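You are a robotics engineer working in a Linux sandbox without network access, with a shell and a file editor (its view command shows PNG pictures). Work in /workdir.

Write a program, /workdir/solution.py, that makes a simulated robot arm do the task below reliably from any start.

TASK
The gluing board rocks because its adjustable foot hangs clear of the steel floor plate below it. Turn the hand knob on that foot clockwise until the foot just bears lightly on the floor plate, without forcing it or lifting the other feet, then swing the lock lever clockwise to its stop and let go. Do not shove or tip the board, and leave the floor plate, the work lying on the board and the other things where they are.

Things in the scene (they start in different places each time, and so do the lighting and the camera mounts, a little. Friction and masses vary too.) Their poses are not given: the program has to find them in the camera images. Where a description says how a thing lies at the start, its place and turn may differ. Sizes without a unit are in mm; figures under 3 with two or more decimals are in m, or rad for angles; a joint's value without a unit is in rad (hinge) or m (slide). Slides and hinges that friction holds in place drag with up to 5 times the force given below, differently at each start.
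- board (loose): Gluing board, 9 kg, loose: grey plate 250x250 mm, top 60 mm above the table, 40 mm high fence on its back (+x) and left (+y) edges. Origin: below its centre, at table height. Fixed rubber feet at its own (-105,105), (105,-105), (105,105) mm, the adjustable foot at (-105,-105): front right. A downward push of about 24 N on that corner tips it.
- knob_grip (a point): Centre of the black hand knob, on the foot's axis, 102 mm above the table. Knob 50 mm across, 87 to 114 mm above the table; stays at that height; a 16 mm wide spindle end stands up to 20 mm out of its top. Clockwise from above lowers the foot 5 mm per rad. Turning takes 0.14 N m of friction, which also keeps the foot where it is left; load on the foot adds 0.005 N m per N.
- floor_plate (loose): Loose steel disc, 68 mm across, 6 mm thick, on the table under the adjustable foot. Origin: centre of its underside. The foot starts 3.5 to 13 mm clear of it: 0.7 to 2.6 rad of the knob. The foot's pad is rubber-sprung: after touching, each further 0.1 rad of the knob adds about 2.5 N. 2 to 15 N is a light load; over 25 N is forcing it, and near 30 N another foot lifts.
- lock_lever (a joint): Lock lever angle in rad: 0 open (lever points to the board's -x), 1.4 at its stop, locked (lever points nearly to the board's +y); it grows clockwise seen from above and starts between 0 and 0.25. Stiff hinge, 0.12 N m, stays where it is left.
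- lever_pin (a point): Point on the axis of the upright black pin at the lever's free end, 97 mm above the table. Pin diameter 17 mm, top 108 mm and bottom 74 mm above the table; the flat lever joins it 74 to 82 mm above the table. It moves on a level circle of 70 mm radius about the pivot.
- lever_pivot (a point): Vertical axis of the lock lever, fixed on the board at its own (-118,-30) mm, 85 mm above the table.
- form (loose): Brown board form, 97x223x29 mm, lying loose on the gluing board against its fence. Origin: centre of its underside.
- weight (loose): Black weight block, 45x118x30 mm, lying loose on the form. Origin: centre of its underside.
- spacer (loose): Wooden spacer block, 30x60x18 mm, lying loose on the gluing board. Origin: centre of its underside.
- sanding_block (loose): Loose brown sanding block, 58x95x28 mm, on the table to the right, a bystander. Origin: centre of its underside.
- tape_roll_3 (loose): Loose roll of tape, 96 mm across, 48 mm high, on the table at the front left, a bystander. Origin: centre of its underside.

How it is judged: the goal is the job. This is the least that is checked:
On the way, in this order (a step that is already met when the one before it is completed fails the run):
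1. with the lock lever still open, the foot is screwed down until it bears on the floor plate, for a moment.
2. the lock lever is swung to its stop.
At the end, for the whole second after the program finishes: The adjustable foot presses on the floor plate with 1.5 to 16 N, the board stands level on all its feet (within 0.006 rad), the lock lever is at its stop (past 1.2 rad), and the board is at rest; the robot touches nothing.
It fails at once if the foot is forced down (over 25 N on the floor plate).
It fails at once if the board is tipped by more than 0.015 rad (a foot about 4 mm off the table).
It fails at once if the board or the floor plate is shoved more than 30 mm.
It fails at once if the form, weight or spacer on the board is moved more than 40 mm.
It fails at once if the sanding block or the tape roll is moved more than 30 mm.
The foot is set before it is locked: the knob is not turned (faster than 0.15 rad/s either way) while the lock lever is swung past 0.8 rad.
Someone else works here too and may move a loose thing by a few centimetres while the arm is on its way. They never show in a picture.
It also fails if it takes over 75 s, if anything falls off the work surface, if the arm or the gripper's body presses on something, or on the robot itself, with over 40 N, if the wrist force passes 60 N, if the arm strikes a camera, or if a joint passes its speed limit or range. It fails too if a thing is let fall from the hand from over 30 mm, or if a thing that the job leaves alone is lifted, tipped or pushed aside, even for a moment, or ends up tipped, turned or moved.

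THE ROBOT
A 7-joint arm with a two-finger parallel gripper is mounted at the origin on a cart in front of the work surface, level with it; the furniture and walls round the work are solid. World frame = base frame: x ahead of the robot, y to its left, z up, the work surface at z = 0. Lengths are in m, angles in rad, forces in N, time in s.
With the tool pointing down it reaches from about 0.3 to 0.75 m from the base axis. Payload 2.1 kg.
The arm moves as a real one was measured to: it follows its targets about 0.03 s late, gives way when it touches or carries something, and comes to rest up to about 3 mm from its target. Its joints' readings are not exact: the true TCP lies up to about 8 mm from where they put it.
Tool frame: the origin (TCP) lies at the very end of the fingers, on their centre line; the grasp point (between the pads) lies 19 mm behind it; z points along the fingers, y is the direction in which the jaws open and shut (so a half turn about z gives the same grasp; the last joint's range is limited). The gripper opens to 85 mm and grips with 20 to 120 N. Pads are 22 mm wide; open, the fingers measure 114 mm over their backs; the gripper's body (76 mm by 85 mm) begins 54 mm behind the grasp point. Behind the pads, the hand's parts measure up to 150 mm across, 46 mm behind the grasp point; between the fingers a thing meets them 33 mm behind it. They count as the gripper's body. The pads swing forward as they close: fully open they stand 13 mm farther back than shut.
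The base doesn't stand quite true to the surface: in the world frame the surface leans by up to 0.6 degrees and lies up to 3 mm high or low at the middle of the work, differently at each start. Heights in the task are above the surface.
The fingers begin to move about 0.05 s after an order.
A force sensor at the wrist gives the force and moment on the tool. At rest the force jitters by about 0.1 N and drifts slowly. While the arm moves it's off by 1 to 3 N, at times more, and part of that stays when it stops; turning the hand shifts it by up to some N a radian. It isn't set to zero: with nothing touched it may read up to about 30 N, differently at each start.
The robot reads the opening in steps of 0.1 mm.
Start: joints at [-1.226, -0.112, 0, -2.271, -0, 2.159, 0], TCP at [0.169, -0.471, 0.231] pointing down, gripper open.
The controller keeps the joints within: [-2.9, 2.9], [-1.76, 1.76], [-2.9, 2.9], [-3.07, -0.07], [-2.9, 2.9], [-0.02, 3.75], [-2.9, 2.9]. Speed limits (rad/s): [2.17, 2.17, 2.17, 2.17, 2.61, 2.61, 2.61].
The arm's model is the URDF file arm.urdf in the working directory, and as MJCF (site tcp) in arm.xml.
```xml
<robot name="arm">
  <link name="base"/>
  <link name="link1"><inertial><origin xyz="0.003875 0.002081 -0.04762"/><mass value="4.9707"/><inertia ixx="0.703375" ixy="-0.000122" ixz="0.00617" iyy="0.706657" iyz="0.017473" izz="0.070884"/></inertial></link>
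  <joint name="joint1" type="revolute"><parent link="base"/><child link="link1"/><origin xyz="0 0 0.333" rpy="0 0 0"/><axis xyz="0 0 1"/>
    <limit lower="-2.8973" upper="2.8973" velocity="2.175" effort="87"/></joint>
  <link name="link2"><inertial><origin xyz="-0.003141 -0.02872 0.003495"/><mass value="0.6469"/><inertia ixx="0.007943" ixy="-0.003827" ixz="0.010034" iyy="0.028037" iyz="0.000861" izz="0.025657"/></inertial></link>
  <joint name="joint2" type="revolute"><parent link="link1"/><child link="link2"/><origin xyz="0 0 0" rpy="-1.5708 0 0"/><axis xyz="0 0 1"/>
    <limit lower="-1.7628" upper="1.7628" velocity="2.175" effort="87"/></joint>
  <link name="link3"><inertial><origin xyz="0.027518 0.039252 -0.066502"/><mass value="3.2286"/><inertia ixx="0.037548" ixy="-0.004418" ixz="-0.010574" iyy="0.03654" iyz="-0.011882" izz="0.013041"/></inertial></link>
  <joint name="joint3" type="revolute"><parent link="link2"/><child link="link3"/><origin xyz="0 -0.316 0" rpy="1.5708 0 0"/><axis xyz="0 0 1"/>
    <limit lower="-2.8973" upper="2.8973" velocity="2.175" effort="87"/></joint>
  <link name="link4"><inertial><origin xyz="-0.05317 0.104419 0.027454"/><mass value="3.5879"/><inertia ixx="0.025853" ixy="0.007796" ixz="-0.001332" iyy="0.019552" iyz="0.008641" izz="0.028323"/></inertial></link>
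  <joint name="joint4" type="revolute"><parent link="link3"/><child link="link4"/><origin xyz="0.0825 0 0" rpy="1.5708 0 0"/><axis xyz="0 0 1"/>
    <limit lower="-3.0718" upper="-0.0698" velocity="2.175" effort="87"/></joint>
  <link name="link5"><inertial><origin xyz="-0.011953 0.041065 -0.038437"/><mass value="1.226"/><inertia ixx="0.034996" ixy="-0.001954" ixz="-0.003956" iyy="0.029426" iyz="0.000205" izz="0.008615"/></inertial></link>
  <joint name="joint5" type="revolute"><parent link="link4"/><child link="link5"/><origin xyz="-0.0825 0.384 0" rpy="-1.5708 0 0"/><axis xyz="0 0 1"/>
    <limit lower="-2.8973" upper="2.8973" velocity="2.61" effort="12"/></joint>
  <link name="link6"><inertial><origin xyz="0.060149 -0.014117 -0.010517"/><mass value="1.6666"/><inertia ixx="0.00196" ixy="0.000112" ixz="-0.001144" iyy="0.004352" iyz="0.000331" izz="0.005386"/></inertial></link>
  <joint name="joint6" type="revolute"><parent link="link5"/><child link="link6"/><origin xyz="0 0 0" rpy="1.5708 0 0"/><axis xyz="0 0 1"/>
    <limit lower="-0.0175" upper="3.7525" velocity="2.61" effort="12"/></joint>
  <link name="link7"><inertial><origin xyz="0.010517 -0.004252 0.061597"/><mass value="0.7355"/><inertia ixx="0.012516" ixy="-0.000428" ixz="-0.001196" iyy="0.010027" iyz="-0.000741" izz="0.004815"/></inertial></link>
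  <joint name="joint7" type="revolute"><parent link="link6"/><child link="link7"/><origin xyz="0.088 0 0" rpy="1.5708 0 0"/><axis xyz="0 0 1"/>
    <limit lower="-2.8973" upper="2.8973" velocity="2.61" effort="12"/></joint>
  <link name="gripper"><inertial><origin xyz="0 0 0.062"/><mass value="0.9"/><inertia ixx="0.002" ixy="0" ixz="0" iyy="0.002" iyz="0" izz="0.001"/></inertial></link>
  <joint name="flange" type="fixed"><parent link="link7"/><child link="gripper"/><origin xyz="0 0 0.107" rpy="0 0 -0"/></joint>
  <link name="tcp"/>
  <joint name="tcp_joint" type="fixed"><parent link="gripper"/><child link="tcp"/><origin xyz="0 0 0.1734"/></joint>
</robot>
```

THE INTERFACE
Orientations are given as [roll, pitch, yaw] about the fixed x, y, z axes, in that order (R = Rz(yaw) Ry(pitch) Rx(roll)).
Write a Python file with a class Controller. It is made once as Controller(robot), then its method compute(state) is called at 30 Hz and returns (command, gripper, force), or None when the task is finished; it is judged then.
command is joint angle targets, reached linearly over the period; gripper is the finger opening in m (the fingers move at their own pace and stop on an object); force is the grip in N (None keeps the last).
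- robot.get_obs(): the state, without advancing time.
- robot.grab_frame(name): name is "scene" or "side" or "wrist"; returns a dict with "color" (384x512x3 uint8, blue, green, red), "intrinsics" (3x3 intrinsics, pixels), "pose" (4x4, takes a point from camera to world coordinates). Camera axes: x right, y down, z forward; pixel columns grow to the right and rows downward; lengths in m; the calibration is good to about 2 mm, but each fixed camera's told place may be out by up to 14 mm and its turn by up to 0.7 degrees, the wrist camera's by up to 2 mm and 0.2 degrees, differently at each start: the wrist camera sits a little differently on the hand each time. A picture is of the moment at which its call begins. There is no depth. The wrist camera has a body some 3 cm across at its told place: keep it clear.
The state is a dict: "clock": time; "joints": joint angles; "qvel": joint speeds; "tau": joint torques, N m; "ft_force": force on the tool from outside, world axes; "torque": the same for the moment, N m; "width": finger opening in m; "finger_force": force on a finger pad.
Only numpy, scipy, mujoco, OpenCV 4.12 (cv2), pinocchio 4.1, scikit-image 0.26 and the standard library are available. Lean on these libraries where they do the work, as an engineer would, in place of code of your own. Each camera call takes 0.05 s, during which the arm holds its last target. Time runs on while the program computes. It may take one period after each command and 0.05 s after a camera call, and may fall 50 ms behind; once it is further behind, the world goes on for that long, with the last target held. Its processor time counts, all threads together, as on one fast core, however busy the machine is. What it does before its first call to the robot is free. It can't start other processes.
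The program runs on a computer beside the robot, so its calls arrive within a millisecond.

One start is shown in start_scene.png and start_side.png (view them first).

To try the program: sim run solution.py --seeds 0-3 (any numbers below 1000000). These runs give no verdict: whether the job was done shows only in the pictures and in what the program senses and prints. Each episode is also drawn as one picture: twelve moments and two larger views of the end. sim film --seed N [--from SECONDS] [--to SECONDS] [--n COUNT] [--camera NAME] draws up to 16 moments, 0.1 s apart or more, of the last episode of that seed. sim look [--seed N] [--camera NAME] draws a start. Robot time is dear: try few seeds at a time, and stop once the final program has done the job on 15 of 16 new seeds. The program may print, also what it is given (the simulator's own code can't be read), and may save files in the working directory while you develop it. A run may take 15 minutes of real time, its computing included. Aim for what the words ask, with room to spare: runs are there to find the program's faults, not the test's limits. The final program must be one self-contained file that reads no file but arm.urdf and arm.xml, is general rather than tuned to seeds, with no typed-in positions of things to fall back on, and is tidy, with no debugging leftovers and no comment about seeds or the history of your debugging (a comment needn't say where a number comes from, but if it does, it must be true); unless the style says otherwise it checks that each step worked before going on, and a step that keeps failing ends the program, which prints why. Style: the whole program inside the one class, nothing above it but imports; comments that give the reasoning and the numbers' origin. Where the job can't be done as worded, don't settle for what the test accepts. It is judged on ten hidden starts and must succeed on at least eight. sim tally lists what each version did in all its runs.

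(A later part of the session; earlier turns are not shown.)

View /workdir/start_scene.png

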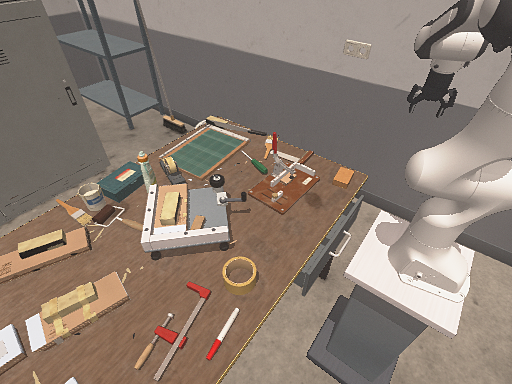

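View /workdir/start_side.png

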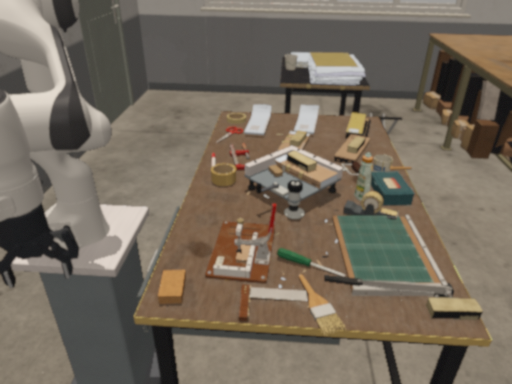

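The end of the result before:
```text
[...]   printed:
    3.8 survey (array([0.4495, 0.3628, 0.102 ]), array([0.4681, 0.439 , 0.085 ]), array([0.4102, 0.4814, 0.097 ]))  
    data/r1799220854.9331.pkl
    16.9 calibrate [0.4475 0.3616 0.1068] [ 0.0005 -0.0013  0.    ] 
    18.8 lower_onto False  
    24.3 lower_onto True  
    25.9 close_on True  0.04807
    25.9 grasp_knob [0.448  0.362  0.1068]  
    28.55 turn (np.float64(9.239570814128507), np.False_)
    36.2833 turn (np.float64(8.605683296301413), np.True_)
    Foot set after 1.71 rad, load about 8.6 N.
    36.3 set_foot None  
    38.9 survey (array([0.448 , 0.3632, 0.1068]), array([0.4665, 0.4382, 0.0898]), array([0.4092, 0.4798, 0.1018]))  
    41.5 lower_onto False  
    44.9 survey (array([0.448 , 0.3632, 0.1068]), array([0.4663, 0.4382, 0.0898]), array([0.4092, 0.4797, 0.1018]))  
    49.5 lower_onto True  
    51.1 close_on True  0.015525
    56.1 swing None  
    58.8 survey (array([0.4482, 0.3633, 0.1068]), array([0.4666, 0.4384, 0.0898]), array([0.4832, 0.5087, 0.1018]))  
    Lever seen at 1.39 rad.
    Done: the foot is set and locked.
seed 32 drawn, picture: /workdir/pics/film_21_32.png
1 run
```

```bash
cd /workdir; sed -n 1,330p solution.py; awk 'length>100' solution.py
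```

```bash
cd /workdir; sim run solution.py --seeds 1000-1007
```

```text
import cv2
import mujoco
import numpy as np
from numpy.polynomial import Chebyshev
from scipy.optimize import least_squares
from scipy.spatial.transform import Rotation


class Controller:
    """Screws the gluing board's foot down onto the floor plate, then locks it.

    The job is one generator, job(), which yields once per control period. The
    hand points down, apart from a small tilt when it gives way, so a pose is a
    TCP position and a yaw (the heading of the tool's x axis); "spin" is joint 7's
    angle. Units: m, rad, N, s. A step that keeps failing raises RuntimeError,
    and the program says why, lets go and ends.
    """

    DT = 1 / 30
    UP = np.array([0.0, 0.0, 1.0])
    OPEN = 0.085
    HOVER = 0.075 * UP  # above the knob's centre, this clears the spindle by 43 mm

    # From the task: heights above the table, and distances on the board.
    KNOB_Z = 0.102
    PIN_Z = 0.097
    PIVOT_Z = 0.085
    LEVER_RADIUS = 0.070
    KNOB_TO_PIVOT = np.array([-0.118 + 0.105, -0.030 + 0.105])
    LEVER_STOP = 1.4

    # The knob, the pin and the pivot's bolt head as stacks of circles: (radius,
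    # height above the named point), matched to their outlines in wrist pictures.
    KNOB = np.array([(0.0226, -0.015), (0.0255, -0.008), (0.0255, 0.007), (0.0226, 0.012)])
    PIN = np.array([(0.0085, -0.019), (0.0085, 0.007)])
    BOLT = np.array([(0.006, 0.002)])

    # Joint 7 runs from -SPIN to SPIN on the knob: 3.4 rad in one grasp, enough
    # for the widest gap (2.6 rad) and the load.
    SPIN = 1.7
    # From the task: past touching, 25 N per rad, and 0.005 N m per N.
    LOAD_PER_RAD = 25.0
    MOMENT_PER_N = 0.005
    LOAD_GOAL = 8.5  # the middle of "light", 2 to 15 N

    def __init__(self, robot):
        self.model = mujoco.MjModel.from_xml_path("arm.xml")
        self.data = mujoco.MjData(self.model)
        self.site = self.model.site("tcp").id
        self.robot = robot
        self.state = None
        self.q = self.pos = self.yaw = None  # the targets last sent
        self.width, self.grip = self.OPEN, 40.0
        self.mount = np.zeros(3)  # true minus told wrist camera place, tool axes
        self.tilt = np.zeros(3)  # how far the hand has given way, as a rotation vector
        self.zero = None  # the force sensor's idle reading as curves over the yaw
        self.tare = np.zeros(6)  # and what is left over just before the fingers close
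        self.steps = self.job()

    def compute(self, state):
        self.state = state
        if self.q is None:
            self.q = np.array(state["joints"], float)
            self.pos, self.yaw = self.hand()
        try:
            next(self.steps)
        except StopIteration:
            return None
        return self.q.copy(), self.width, self.grip

    # ------------------------------------------------------------------ the job

    def job(self):
        try:
            knob = self.find_knob_from_afar()
            # Cross the table well above the tallest clutter.
            yield from self.travel(self.pos + 0.09 * self.UP, self.q[6])
            knob, pivot, pin = yield from self.survey(knob)
            if self.lever_angle(knob, pivot, pin) > 0.6:
                raise RuntimeError("the lever is not open, so the knob must not be turned")
            yield from self.rehearse(knob)
            knob = yield from self.calibrate(knob)
            knob = yield from self.grasp_knob(knob)
            yield from self.set_foot()
            yield from self.let_go()
            yield from self.lock(knob)
            print("Done: the foot is set and locked.")
        except RuntimeError as why:
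            print(f"Gave up: {why}.")
            yield from self.let_go()

    def survey(self, knob):
        """Look down on the knob's corner of the board; return knob, pivot and pin."""
        for spin in (0.0, 1.3, -1.3):  # another turn of the hand uncovers other parts
            # This high up, the arm is nearly stretched beyond 0.7 m.
            above = knob[:2] * min(1.0, 0.7 / np.linalg.norm(knob[:2]))
            yield from self.travel(np.r_[above, knob[2] + 0.19], spin)
            view = self.wrist_view()
            seen = self.find_knob(view, knob, 0.08)
            if seen is None:
                continue
            # From this far its size says little about its height: keep the one known.
            ray = seen - view["eye"]
            knob = view["eye"] + ray * (knob[2] - view["eye"][2]) / ray[2]
            lever = self.find_lever(view, knob)
            if lever is not None:
                return knob, *lever
        raise RuntimeError("the wrist camera does not find the knob and the lever")

    def rehearse(self, knob):
        """Make the knob's turn in the air above it; record the sensor's zero.

        The zero shifts with the hand's yaw by several times as much as the
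        foot's load will show, but smoothly and repeatably. The sweep is a little
        wider than the real turn, so it still serves if the board is then moved.
        """
        reach = self.SPIN + 0.2
        yield from self.travel(knob + self.HOVER, -reach)
        yaws, readings = [], []
        for yaw in np.linspace(self.yaw, self.yaw - 2 * reach, 200):
            yield from self.command(self.pos, yaw)
            yaws.append(self.hand_yaw())
            readings.append(np.r_[self.state["ft_force"], self.state["torque"]])
        # The first readings hold the jolt of setting off.
        self.zero = [Chebyshev.fit(yaws[5:], column, 8) for column in np.array(readings[5:]).T]

    def calibrate(self, knob):
        """Find the camera's offset on the hand; return the knob, measured from close by.

        In two pictures half a turn apart, that offset shifts the knob opposite ways.
        """
        for _ in range(3):
            sights, axes = [], []
            for spin in (self.SPIN, -self.SPIN):
                yield from self.travel(knob + self.HOVER, spin)
                sights.append(self.find_knob(self.wrist_view(), knob, 0.05))
                axes.append(self.forward(self.state["joints"])[1])
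            if any(sight is None for sight in sights):
                knob, _, _ = yield from self.survey(knob)
                continue
            shift = np.linalg.solve((axes[0] - axes[1])[:2, :2], (sights[1] - sights[0])[:2])
            knob = np.r_[sights[1][:2], (sights[0][2] + sights[1][2]) / 2]
            if np.linalg.norm(shift) < 0.006:  # more means the board was moved in between
                self.mount[:2] = shift
                return knob + axes[1] @ self.mount
        raise RuntimeError("the pictures of the knob do not agree")

    def grasp_knob(self, knob):
        """Grip the knob with joint 7 on its axis; return where it is."""
        for _ in range(3):
            yield from self.travel(knob + self.HOVER, -self.SPIN)
            # The pads cover the knob's upper 19 mm, and the palm stays 9 mm
            # above the tallest spindle end.
            if (yield from self.lower_onto(knob, self.KNOB, 0.011)):
                if (yield from self.close_on(0.050, 50.0)):
                    return knob
            yield from self.let_go()
            seen = self.find_knob(self.wrist_view(), knob, 0.06)
            if seen is None:
                seen, _, _ = yield from self.survey(knob)
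            knob = np.r_[seen[:2], knob[2]]
        raise RuntimeError("could not grip the knob")

    def set_foot(self):
        """Screw the foot down; if the load did not come on as a foot's does, try again."""
        start = self.yaw
        for _ in range(3):
            load, plausible = yield from self.turn_until_loaded(start - 2 * self.SPIN)
            if plausible:
                print(f"Foot set after {start - self.yaw:.2f} rad, load about {load:.1f} N.")
                return
            back = min(start, self.yaw + 1.0)
            for yaw in np.linspace(self.yaw, back, 60):
                yield from self.command(self.pos + self.give_way(), yaw)
        raise RuntimeError("the knob's moment does not show the foot touching")

    def turn_until_loaded(self, last_yaw):
        """Turn clockwise until the moment has risen by that of a light load."""
        speed = 0.3  # the arm's lag then adds less than 1 N
        start = self.hand_yaw()
        turns, moments = [], []
        for yaw in np.arange(self.yaw, last_yaw, -speed * self.DT):
            yield from self.command(self.pos + self.give_way(), yaw)
            turned = start - self.hand_yaw()
            if turned < 0.1:  # the grip is still winding up
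                continue
            turns.append(turned)
            moments.append(-self.forward(self.state["joints"])[1][:, 2] @ self.felt()[3:])
            if turned > 0.45:  # enough free turning to know the friction
                load, plausible = self.foot_load(np.array(turns[-100:]), np.array(moments[-100:]))
                if load >= self.LOAD_GOAL:
                    return load, plausible
        raise RuntimeError("the foot did not meet the floor plate")

    def foot_load(self, turns, moments):
        """The foot's load, and whether the moment looks like that of a sprung pad.

        The moment is fitted as friction, plus a slow drift, plus a ramp from the
        angle of touching. Each such angle is tried, with drift and ramp weakly
        held to what is expected, so that noise is not taken for a touch.
        """
        noise = 0.008  # N m; generous, as neighbouring readings err alike
        ramp = self.LOAD_PER_RAD * self.MOMENT_PER_N
        expected = np.array([moments.mean(), 0.0, ramp])
        weight = (noise / np.array([1.0, 0.02, 0.03])) ** 2
        turns = turns - turns[-1]
        # The goal is met within 0.45 rad of touching; a longer ramp could only be drift.
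        past = np.arange(0, min(0.45, -turns[0] - 0.3), 0.01)
        terms = np.stack(np.broadcast_arrays(1.0, turns, np.maximum(turns + past[:, None], 0)), -1)
        normal = terms.transpose(0, 2, 1) @ terms + np.diag(weight)
        fits = np.linalg.solve(normal, (moments @ terms + weight * expected)[..., None])
        misfit = (((terms @ fits)[..., 0] - moments) ** 2).sum(axis=1)
        best = (misfit + (fits[..., 0] - expected) ** 2 @ weight).argmin()
        slope = fits[best, 2, 0]
        plausible = 0.6 * ramp < slope < 2 * ramp and np.sqrt(misfit[best] / len(turns)) < 0.015
        return slope * past[best] / self.MOMENT_PER_N, plausible

    def lock(self, knob):
        """Swing the lever to its stop, and look that it got there."""
        knob, pivot, pin = yield from self.survey(knob)
        for _ in range(3):
            angle = self.lever_angle(knob, pivot, pin)
            if (yield from self.grasp_pin(pivot, pin, angle)):
                yield from self.swing(self.heading(pin - pivot) + angle, angle)
            yield from self.let_go()
            knob, pivot, pin = yield from self.survey(knob)
            angle = self.lever_angle(knob, pivot, pin)
            if angle > self.LEVER_STOP - 0.05:  # pictures give it to about 0.02 rad
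                print(f"Lever seen at {angle:.2f} rad.")
                return
        raise RuntimeError("could not swing the lever to its stop")

    def lever_angle(self, knob, pivot, pin):
        board_yaw = self.heading(pivot - knob) - self.heading(self.KNOB_TO_PIVOT)
        return self.wrap(board_yaw + np.pi - self.heading(pin - pivot))

    def grasp_pin(self, pivot, pin, angle):
        """Grip the pin with the pads facing along its path."""
        # Of the two equal grasps, take the one that centres the swing in joint 7's range.
        half = (self.LEVER_STOP - angle) / 2
        half_way = self.heading(pin) - self.heading(pin - pivot) + half
        yield from self.travel(pin + self.HOVER, self.wrap(2 * half_way) / 2 - half)
        # The fingertips stay 9 mm above the flat lever.
        if not (yield from self.lower_onto(pin, self.PIN, 0.006)):
            return False
        return (yield from self.close_on(0.017, 30.0))

    def swing(self, open_heading, angle):
        """Lead the gripped pin round the pivot until the stop is felt."""
        radius, z = self.LEVER_RADIUS, self.pos[2]
        pivot = (self.pos - radius * self.unit(open_heading - angle))[:2]
        yaw_when_open = self.yaw + angle
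        drags, speed = [], 0.0
        while angle < self.LEVER_STOP + 0.2:
            outward = self.unit(open_heading - angle)
            onward = np.cross(outward, self.UP)
            force = self.felt()[:3]
            drags.append(-force @ onward)
            # The stop shows as a quick rise over the hinge's drag, which is
            # 1.7 to 8.6 N at the pin. 20 N means that something is in the way.
            rise = np.mean(drags[-3:]) - np.median(drags[-30:-10]) if len(drags) > 15 else 0.0
            if (angle > 1.1 and rise > 5.0) or np.linalg.norm(force) > 20.0:
                # Ease the push before the fingers open.
                yield from self.move(self.pos - 0.001 * onward, self.yaw, 0.2)
                return
            speed += np.clip((0.45 if angle < 1.0 else 0.15) - speed, -0.02, 0.02)
            angle += speed * self.DT
            step = self.give_way()
            radius, z = radius + step @ outward, z + step[2]
            place = np.r_[pivot, z] + radius * self.unit(open_heading - angle)
            yield from self.command(place, yaw_when_open - angle)

    # ------------------------------------------------------------ hand and touch

    def lower_onto(self, thing, shape, depth):
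        """Lower the open fingers to a depth below a thing's centre.

        A last picture on the way corrects the aim. False if the thing has been
        moved or the fingers meet something.
        """
        yield from self.move(thing + 0.045 * self.UP, self.yaw, 0.6)
        yield from self.wait(0.2)
        seen = self.find_among(self.wrist_view(), self.grid(thing, 0.006, 0.001), shape, 2)
        if seen is None or np.linalg.norm(seen - thing) > 0.005:
            return False
        goal = seen - depth * self.UP
        self.tare += self.felt()
        for _ in self.move(goal, self.yaw, 1.4):
            if np.linalg.norm(self.felt()[:3]) > 8.0:
                return False
            yield
        # The arm rests a little off its target: take that out.
        readings = []
        for _ in range(15):
            yield from self.command(self.pos + 0.15 * (goal - self.hand()[0]), self.yaw)
            readings.append(self.felt())
        self.tare += np.mean(readings[-8:], axis=0)
        return True

    def close_on(self, size, grip):
        """Close slowly, giving way so that the first pad to touch does not shove.

        True if the fingers stop at the size of the thing.
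        """
        self.grip = grip
        for width in np.r_[np.linspace(self.width, size + 0.008, 15),
                           np.linspace(size + 0.008, size - 0.005, 20), np.zeros(15)]:
            self.width = width
            yield from self.command(self.pos + self.give_way(), self.yaw)
        return abs(self.state["width"] - size) < 0.005

    def let_go(self):
        """Open the fingers and rise clear."""
        self.width = self.OPEN
        yield from self.wait(0.8)
        rise = np.clip(self.KNOB_Z + 0.12 - self.pos[2], 0.0, 0.07)
        for _ in self.move(self.pos + rise * self.UP, self.yaw, 0.8):
            self.tilt *= 0.8
            yield
        self.tilt[:] = 0

    def give_way(self):
        """Tilt the hand with the moment felt; return one period's step along the force.

        A hand that is a degree off the knob's axis, and does not tilt, winds up
        some 2 N m in half a turn; 3.5 N m tips the board.
        """
        force, moment = np.split(self.felt(), 2)
        self.tilt[:2] = np.clip(self.tilt[:2] + 0.016 * moment[:2] * self.DT, -0.08, 0.08)
        excess = force - np.clip(force, -0.7, 0.7)  # less the sensor's noise
            yield from self.command(from_pos + u * (pos - from_pos), from_yaw + u * (yaw - from_yaw))
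```

```text
seed 1000: ran (43.9 s)
  peaks (forces smoothed over 0.04 s; joint_speed as a share of its limit): {'wrist_N': 6.5, 'joint_speed': 0.69}
  printed:
    Foot set after 0.98 rad, load about 8.8 N.
    Lever seen at 1.40 rad.
    Done: the foot is set and locked.
seed 1001: ran (47.73 s)
  peaks (forces smoothed over 0.04 s; joint_speed as a share of its limit): {'wrist_N': 7.72, 'joint_speed': 0.69}
  printed:
    Foot set after 2.36 rad, load about 8.7 N.
    Lever seen at 1.40 rad.
    Done: the foot is set and locked.
seed 1002: ran (48.27 s)
  peaks (forces smoothed over 0.04 s; joint_speed as a share of its limit): {'wrist_N': 7.84, 'joint_speed': 0.69}
  printed:
    Foot set after 2.42 rad, load about 8.8 N.
    Lever seen at 1.40 rad.
    Done: the foot is set and locked.
seed 1003: ran (43.53 s)
  peaks (forces smoothed over 0.04 s; joint_speed as a share of its limit): {'wrist_N': 9.59, 'joint_speed': 0.7}
  printed:
    Foot set after 1.07 rad, load about 8.5 N.
    Lever seen at 1.39 rad.
    Done: the foot is set and locked.
seed 1004: ran (46.82 s)
  peaks (forces smoothed over 0.04 s; joint_speed as a share of its limit): {'wrist_N': 8.19, 'joint_speed': 0.7}
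  printed:
    Foot set after 1.40 rad, load about 8.6 N.
    Lever seen at 1.39 rad.
    Done: the foot is set and locked.
seed 1005: ran (49.78 s)
  peaks (forces smoothed over 0.04 s; joint_speed as a share of its limit): {'wrist_N': 10.26, 'joint_speed': 0.7}
  printed:
    Foot set after 1.89 rad, load about 8.6 N.
    Lever seen at 1.40 rad.
    Done: the foot is set and locked.
seed 1006: ran (48.77 s)
  peaks (forces smoothed over 0.04 s; joint_speed as a share of its limit): {'wrist_N': 7.4, 'joint_speed': 0.69}
  printed:
    Foot set after 2.62 rad, load about 8.5 N.
    Lever seen at 1.40 rad.
    Done: the foot is set and locked.
seed 1007: ran (50.03 s, 0.05 s of it while the program computed)
  peaks (forces smoothed over 0.04 s; joint_speed as a share of its limit): {'wrist_N': 7.61, 'joint_speed': 0.7}
  printed:
    Foot set after 2.43 rad, load about 8.6 N.
    Lever seen at 1.39 rad.
    Done: the foot is set and locked.
seed 1000 drawn, picture: /workdir/pics/film_29_1000.png
seed 1001 drawn, picture: /workdir/pics/film_29_1001.png
seed 1002 drawn, picture: /workdir/pics/film_29_1002.png
seed 1003 drawn, picture: /workdir/pics/film_29_1003.png
seed 1004 drawn, picture: /workdir/pics/film_29_1004.png
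seed 1005 drawn, picture: /workdir/pics/film_29_1005.png
seed 1006 drawn, picture: /workdir/pics/film_29_1006.png
seed 1007 drawn, picture: /workdir/pics/film_29_1007.png
8 run
```

```bash
cd /workdir; sim run solution.py --seeds 1008-1015 | grep -v drawn; sim tally; python3 - <<'E'
import cv2,glob,numpy as np
W=[];S=[]
for s in range(1000,1016):
    im=cv2.imread(glob.glob(f'pics/film_*_{s}.png')[0]);w=cv2.resize(im[675:,:600],(480,360));W.append(w)
    S.append(cv2.resize(im[790:970,820:1060],(480,360),interpolation=2))
for n,a in(('m',W),('m2',S)):cv2.imwrite(f'/tmp/{n}.png',(255*(np.vstack([np.hstack(a[i:i+4]) for i in range(0,16,4)])/255)**.7).astype('u1'))
E
```

View /tmp/m.png

View /tmp/m2.png

```text
seed 1008: ran (47.85 s)
  peaks (forces smoothed over 0.04 s; joint_speed as a share of its limit): {'wrist_N': 6.03, 'joint_speed': 0.7}
  printed:
    Foot set after 1.53 rad, load about 8.9 N.
    Lever seen at 1.40 rad.
    Done: the foot is set and locked.
seed 1009: ran (52.35 s)
  peaks (forces smoothed over 0.04 s; joint_speed as a share of its limit): {'wrist_N': 8.37, 'joint_speed': 0.7}
  printed:
    Foot set after 2.93 rad, load about 8.8 N.
    Lever seen at 1.40 rad.
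    Done: the foot is set and locked.
seed 1010: ran (43.73 s)
  peaks (forces smoothed over 0.04 s; joint_speed as a share of its limit): {'wrist_N': 7.29, 'joint_speed': 0.7}
  printed:
    Foot set after 1.03 rad, load about 8.8 N.
    Lever seen at 1.40 rad.
    Done: the foot is set and locked.
seed 1011: ran (49.93 s)
  peaks (forces smoothed over 0.04 s; joint_speed as a share of its limit): {'wrist_N': 10.05, 'joint_speed': 0.7}
  printed:
    Foot set after 2.84 rad, load about 8.5 N.
    Lever seen at 1.39 rad.
    Done: the foot is set and locked.
seed 1012: ran (45.8 s)
  peaks (forces smoothed over 0.04 s; joint_speed as a share of its limit): {'wrist_N': 7.94, 'joint_speed': 0.69}
  printed:
    Foot set after 1.59 rad, load about 8.6 N.
    Lever seen at 1.39 rad.
    Done: the foot is set and locked.
seed 1013: ran (44.66 s, 0.06 s of it while the program computed)
  peaks (forces smoothed over 0.04 s; joint_speed as a share of its limit): {'wrist_N': 8.0, 'joint_speed': 0.69}
  printed:
    Foot set after 1.34 rad, load about 8.5 N.
    Lever seen at 1.41 rad.
    Done: the foot is set and locked.
seed 1014: ran (43.43 s)
  peaks (forces smoothed over 0.04 s; joint_speed as a share of its limit): {'wrist_N': 10.67, 'joint_speed': 0.69}
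  printed:
    Foot set after 1.02 rad, load about 8.6 N.
    Lever seen at 1.40 rad.
    Done: the foot is set and locked.
seed 1015: ran (47.32 s)
  peaks (forces smoothed over 0.04 s; joint_speed as a share of its limit): {'wrist_N': 6.43, 'joint_speed': 0.69}
  printed:
    Foot set after 1.69 rad, load about 8.6 N.
    Lever seen at 1.39 rad.
    Done: the foot is set and locked.
8 run
version 1, probe0.py: 1 runs, on seeds 1; peak wrist force 0 N, highest fall 0 mm, largest shift of a thing to be left alone 0 mm
version 2, probe1.py: 4 runs, on seeds 0,3,10,23; peak wrist force 3 N, highest fall 0 mm, largest shift of a thing to be left alone 0 mm
version 3, touch.py: 3 runs, on seeds 0,3,23; peak wrist force 4 N, highest fall 0 mm, largest shift of a thing to be left alone 0 mm
version 4, dev.py: 2 runs, on seeds 0,3; peak wrist force 8 N, highest fall 0 mm, largest shift of a thing to be left alone 0 mm
version 5, dev.py: 4 runs, on seeds 3,10,23,31; peak wrist force 11 N, highest fall 0 mm, largest shift of a thing to be left alone 0 mm
version 6, dev.py: 6 runs, on seeds 11,15,25,28,32,37; peak wrist force 10 N, highest fall 0 mm, largest shift of a thing to be left alone 0 mm
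version 7, fault.py: 1 runs, on seeds 32; peak wrist force 6 N, highest fall 0 mm, largest shift of a thing to be left alone 0 mm
version 8, solution.py as it stands: 16 runs, on seeds 1000-1015; peak wrist force 11 N, highest fall 0 mm, largest shift of a thing to be left alone 0 mm
```

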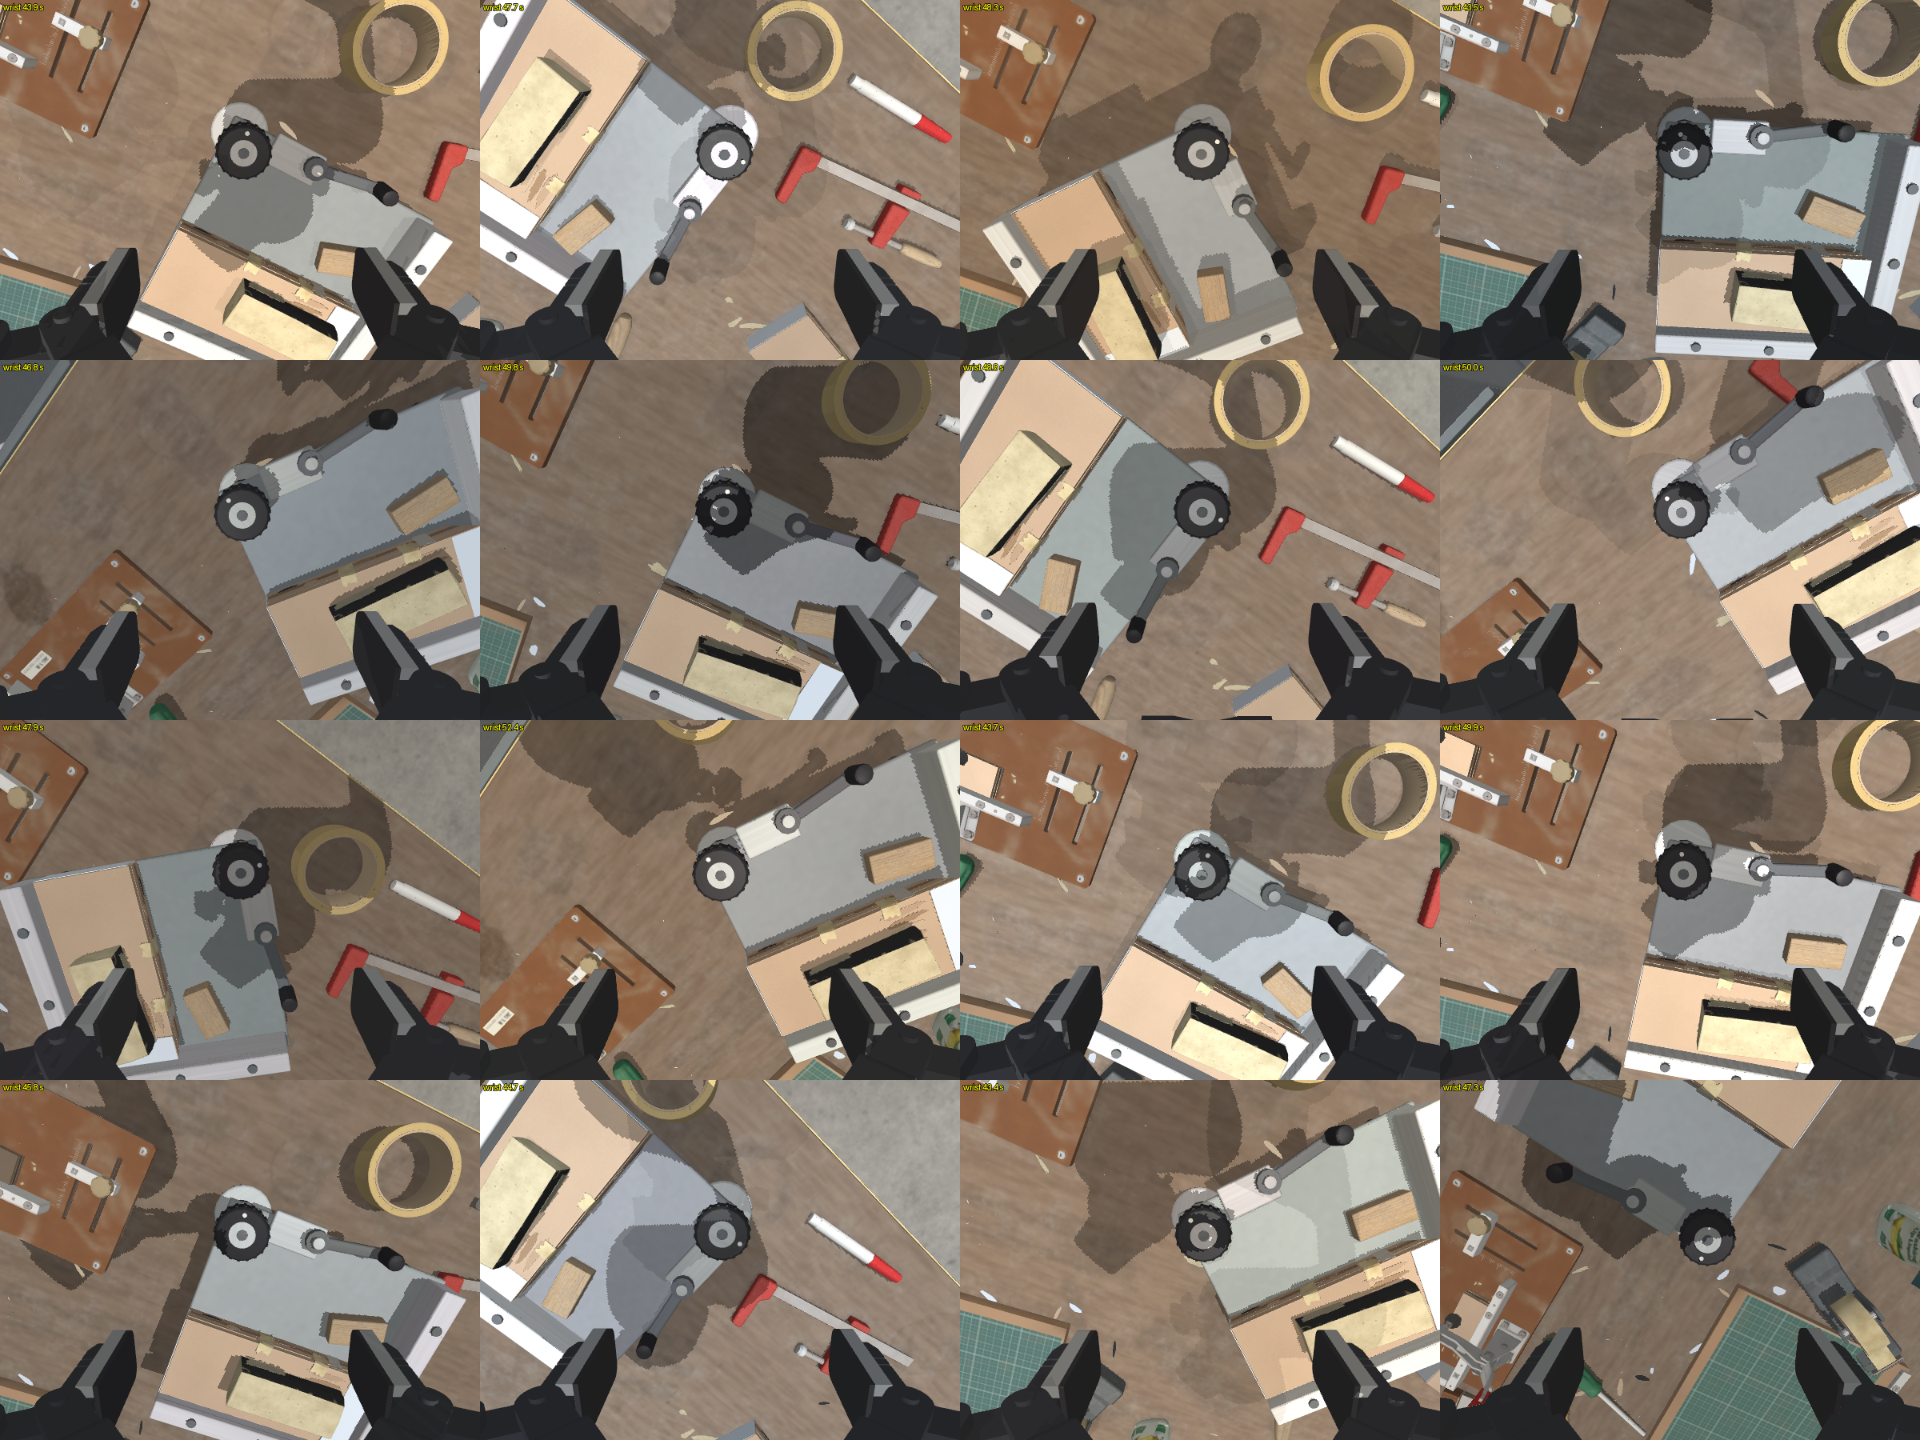

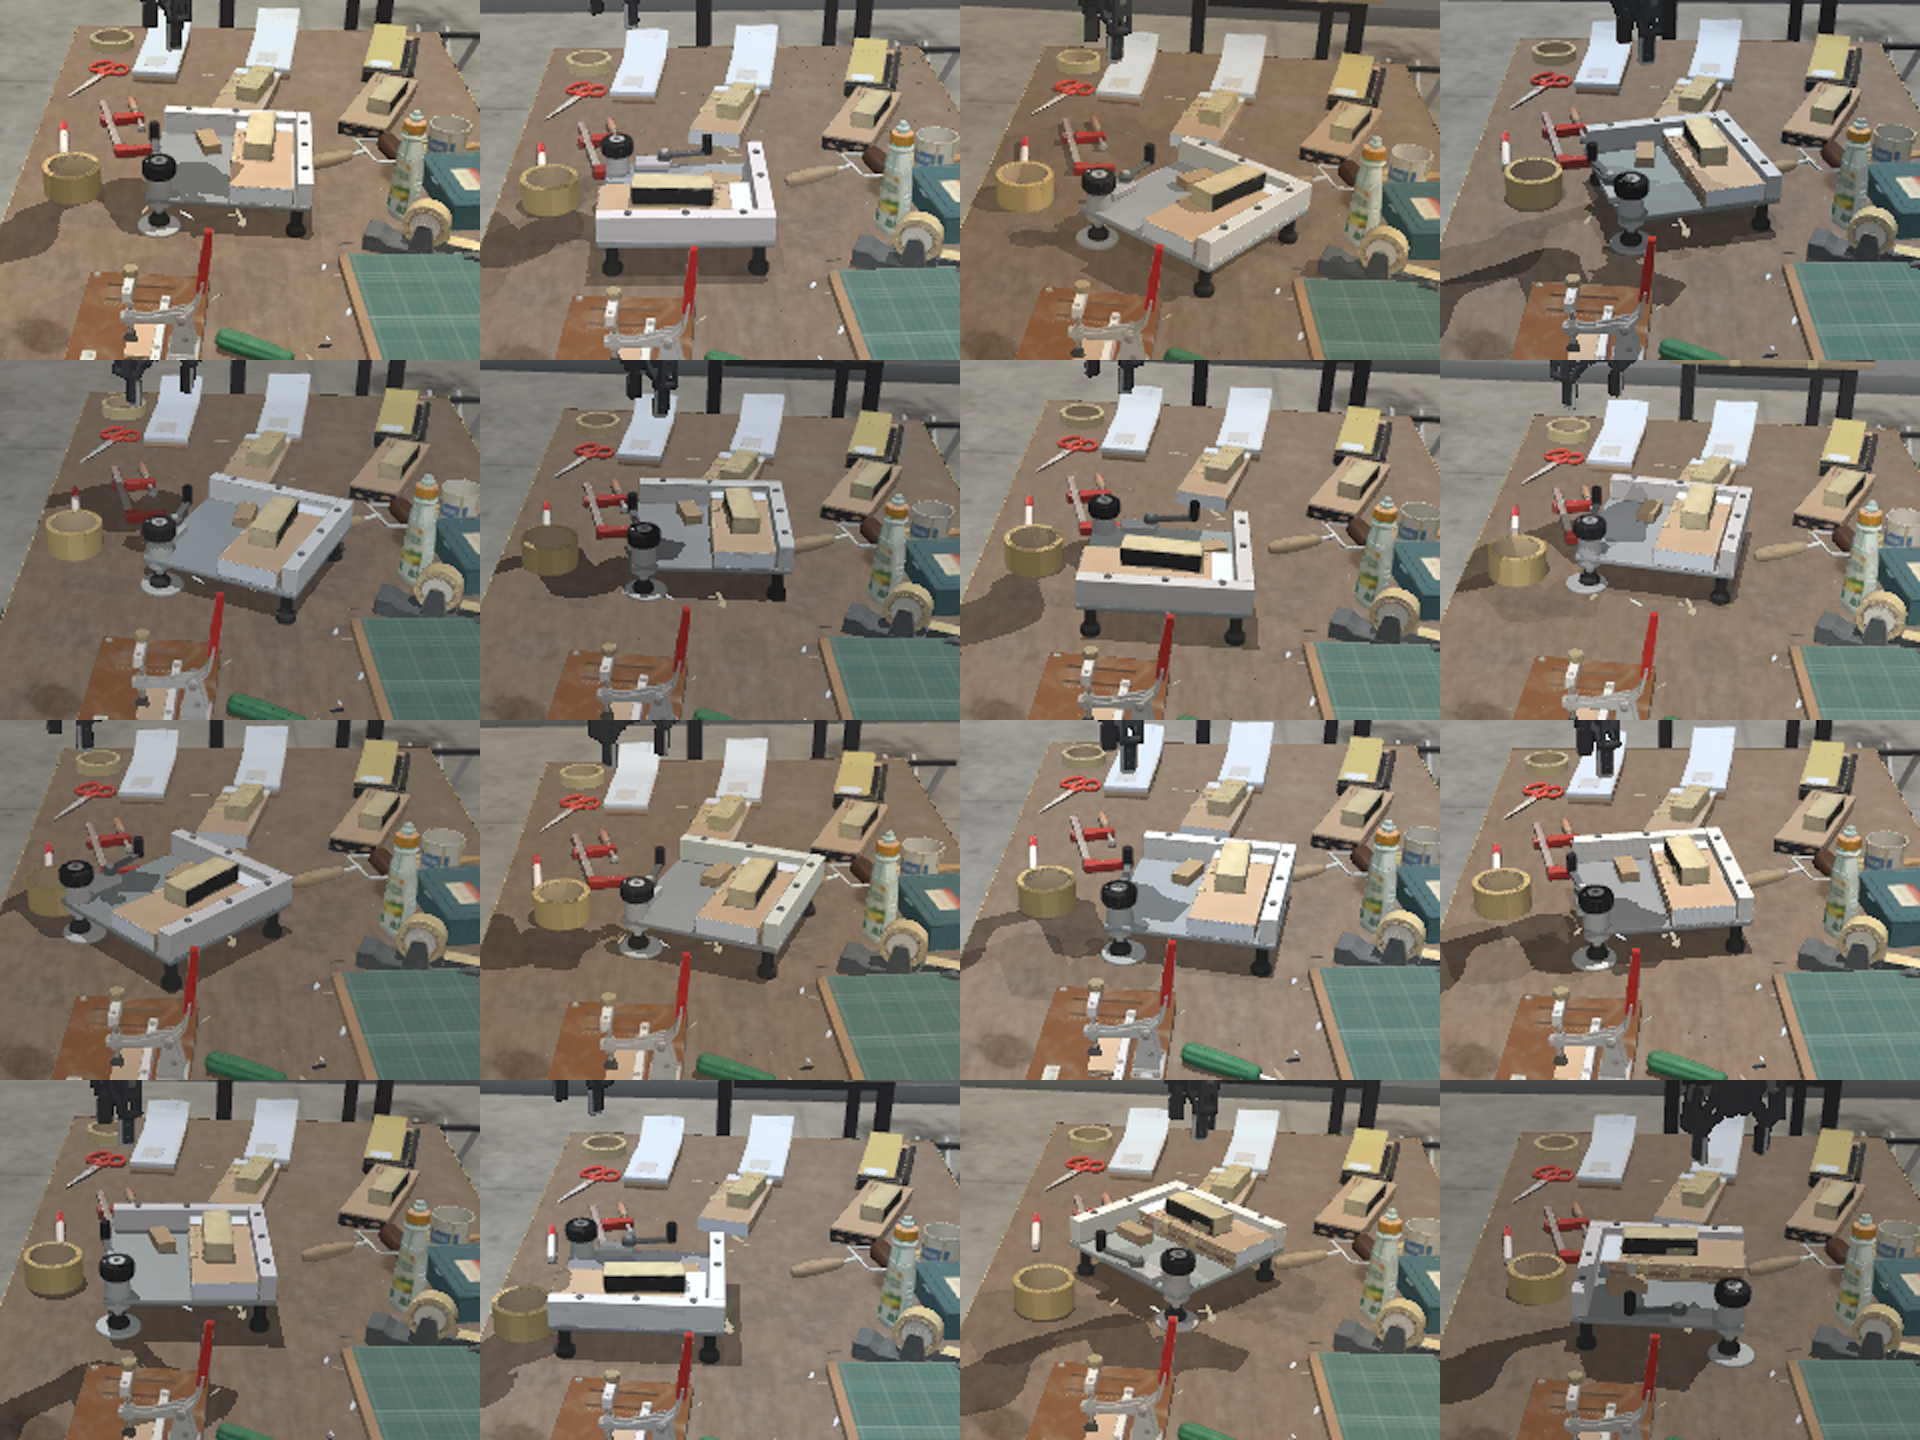

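```bash
cd /workdir; rm -rf data probe0.py probe1.py touch.py dev.py fault.py devlog.py devtouch.py devfault.py __pycache__; ls; sim tally | tail -1
```

```text
arm.urdf
arm.xml
pics
solution.py
start_scene.png
start_side.png
version 8, solution.py as it stands: 16 runs, on seeds 1000-1015; peak wrist force 11 N, highest fall 0 mm, largest shift of a thing to be left alone 0 mm
```

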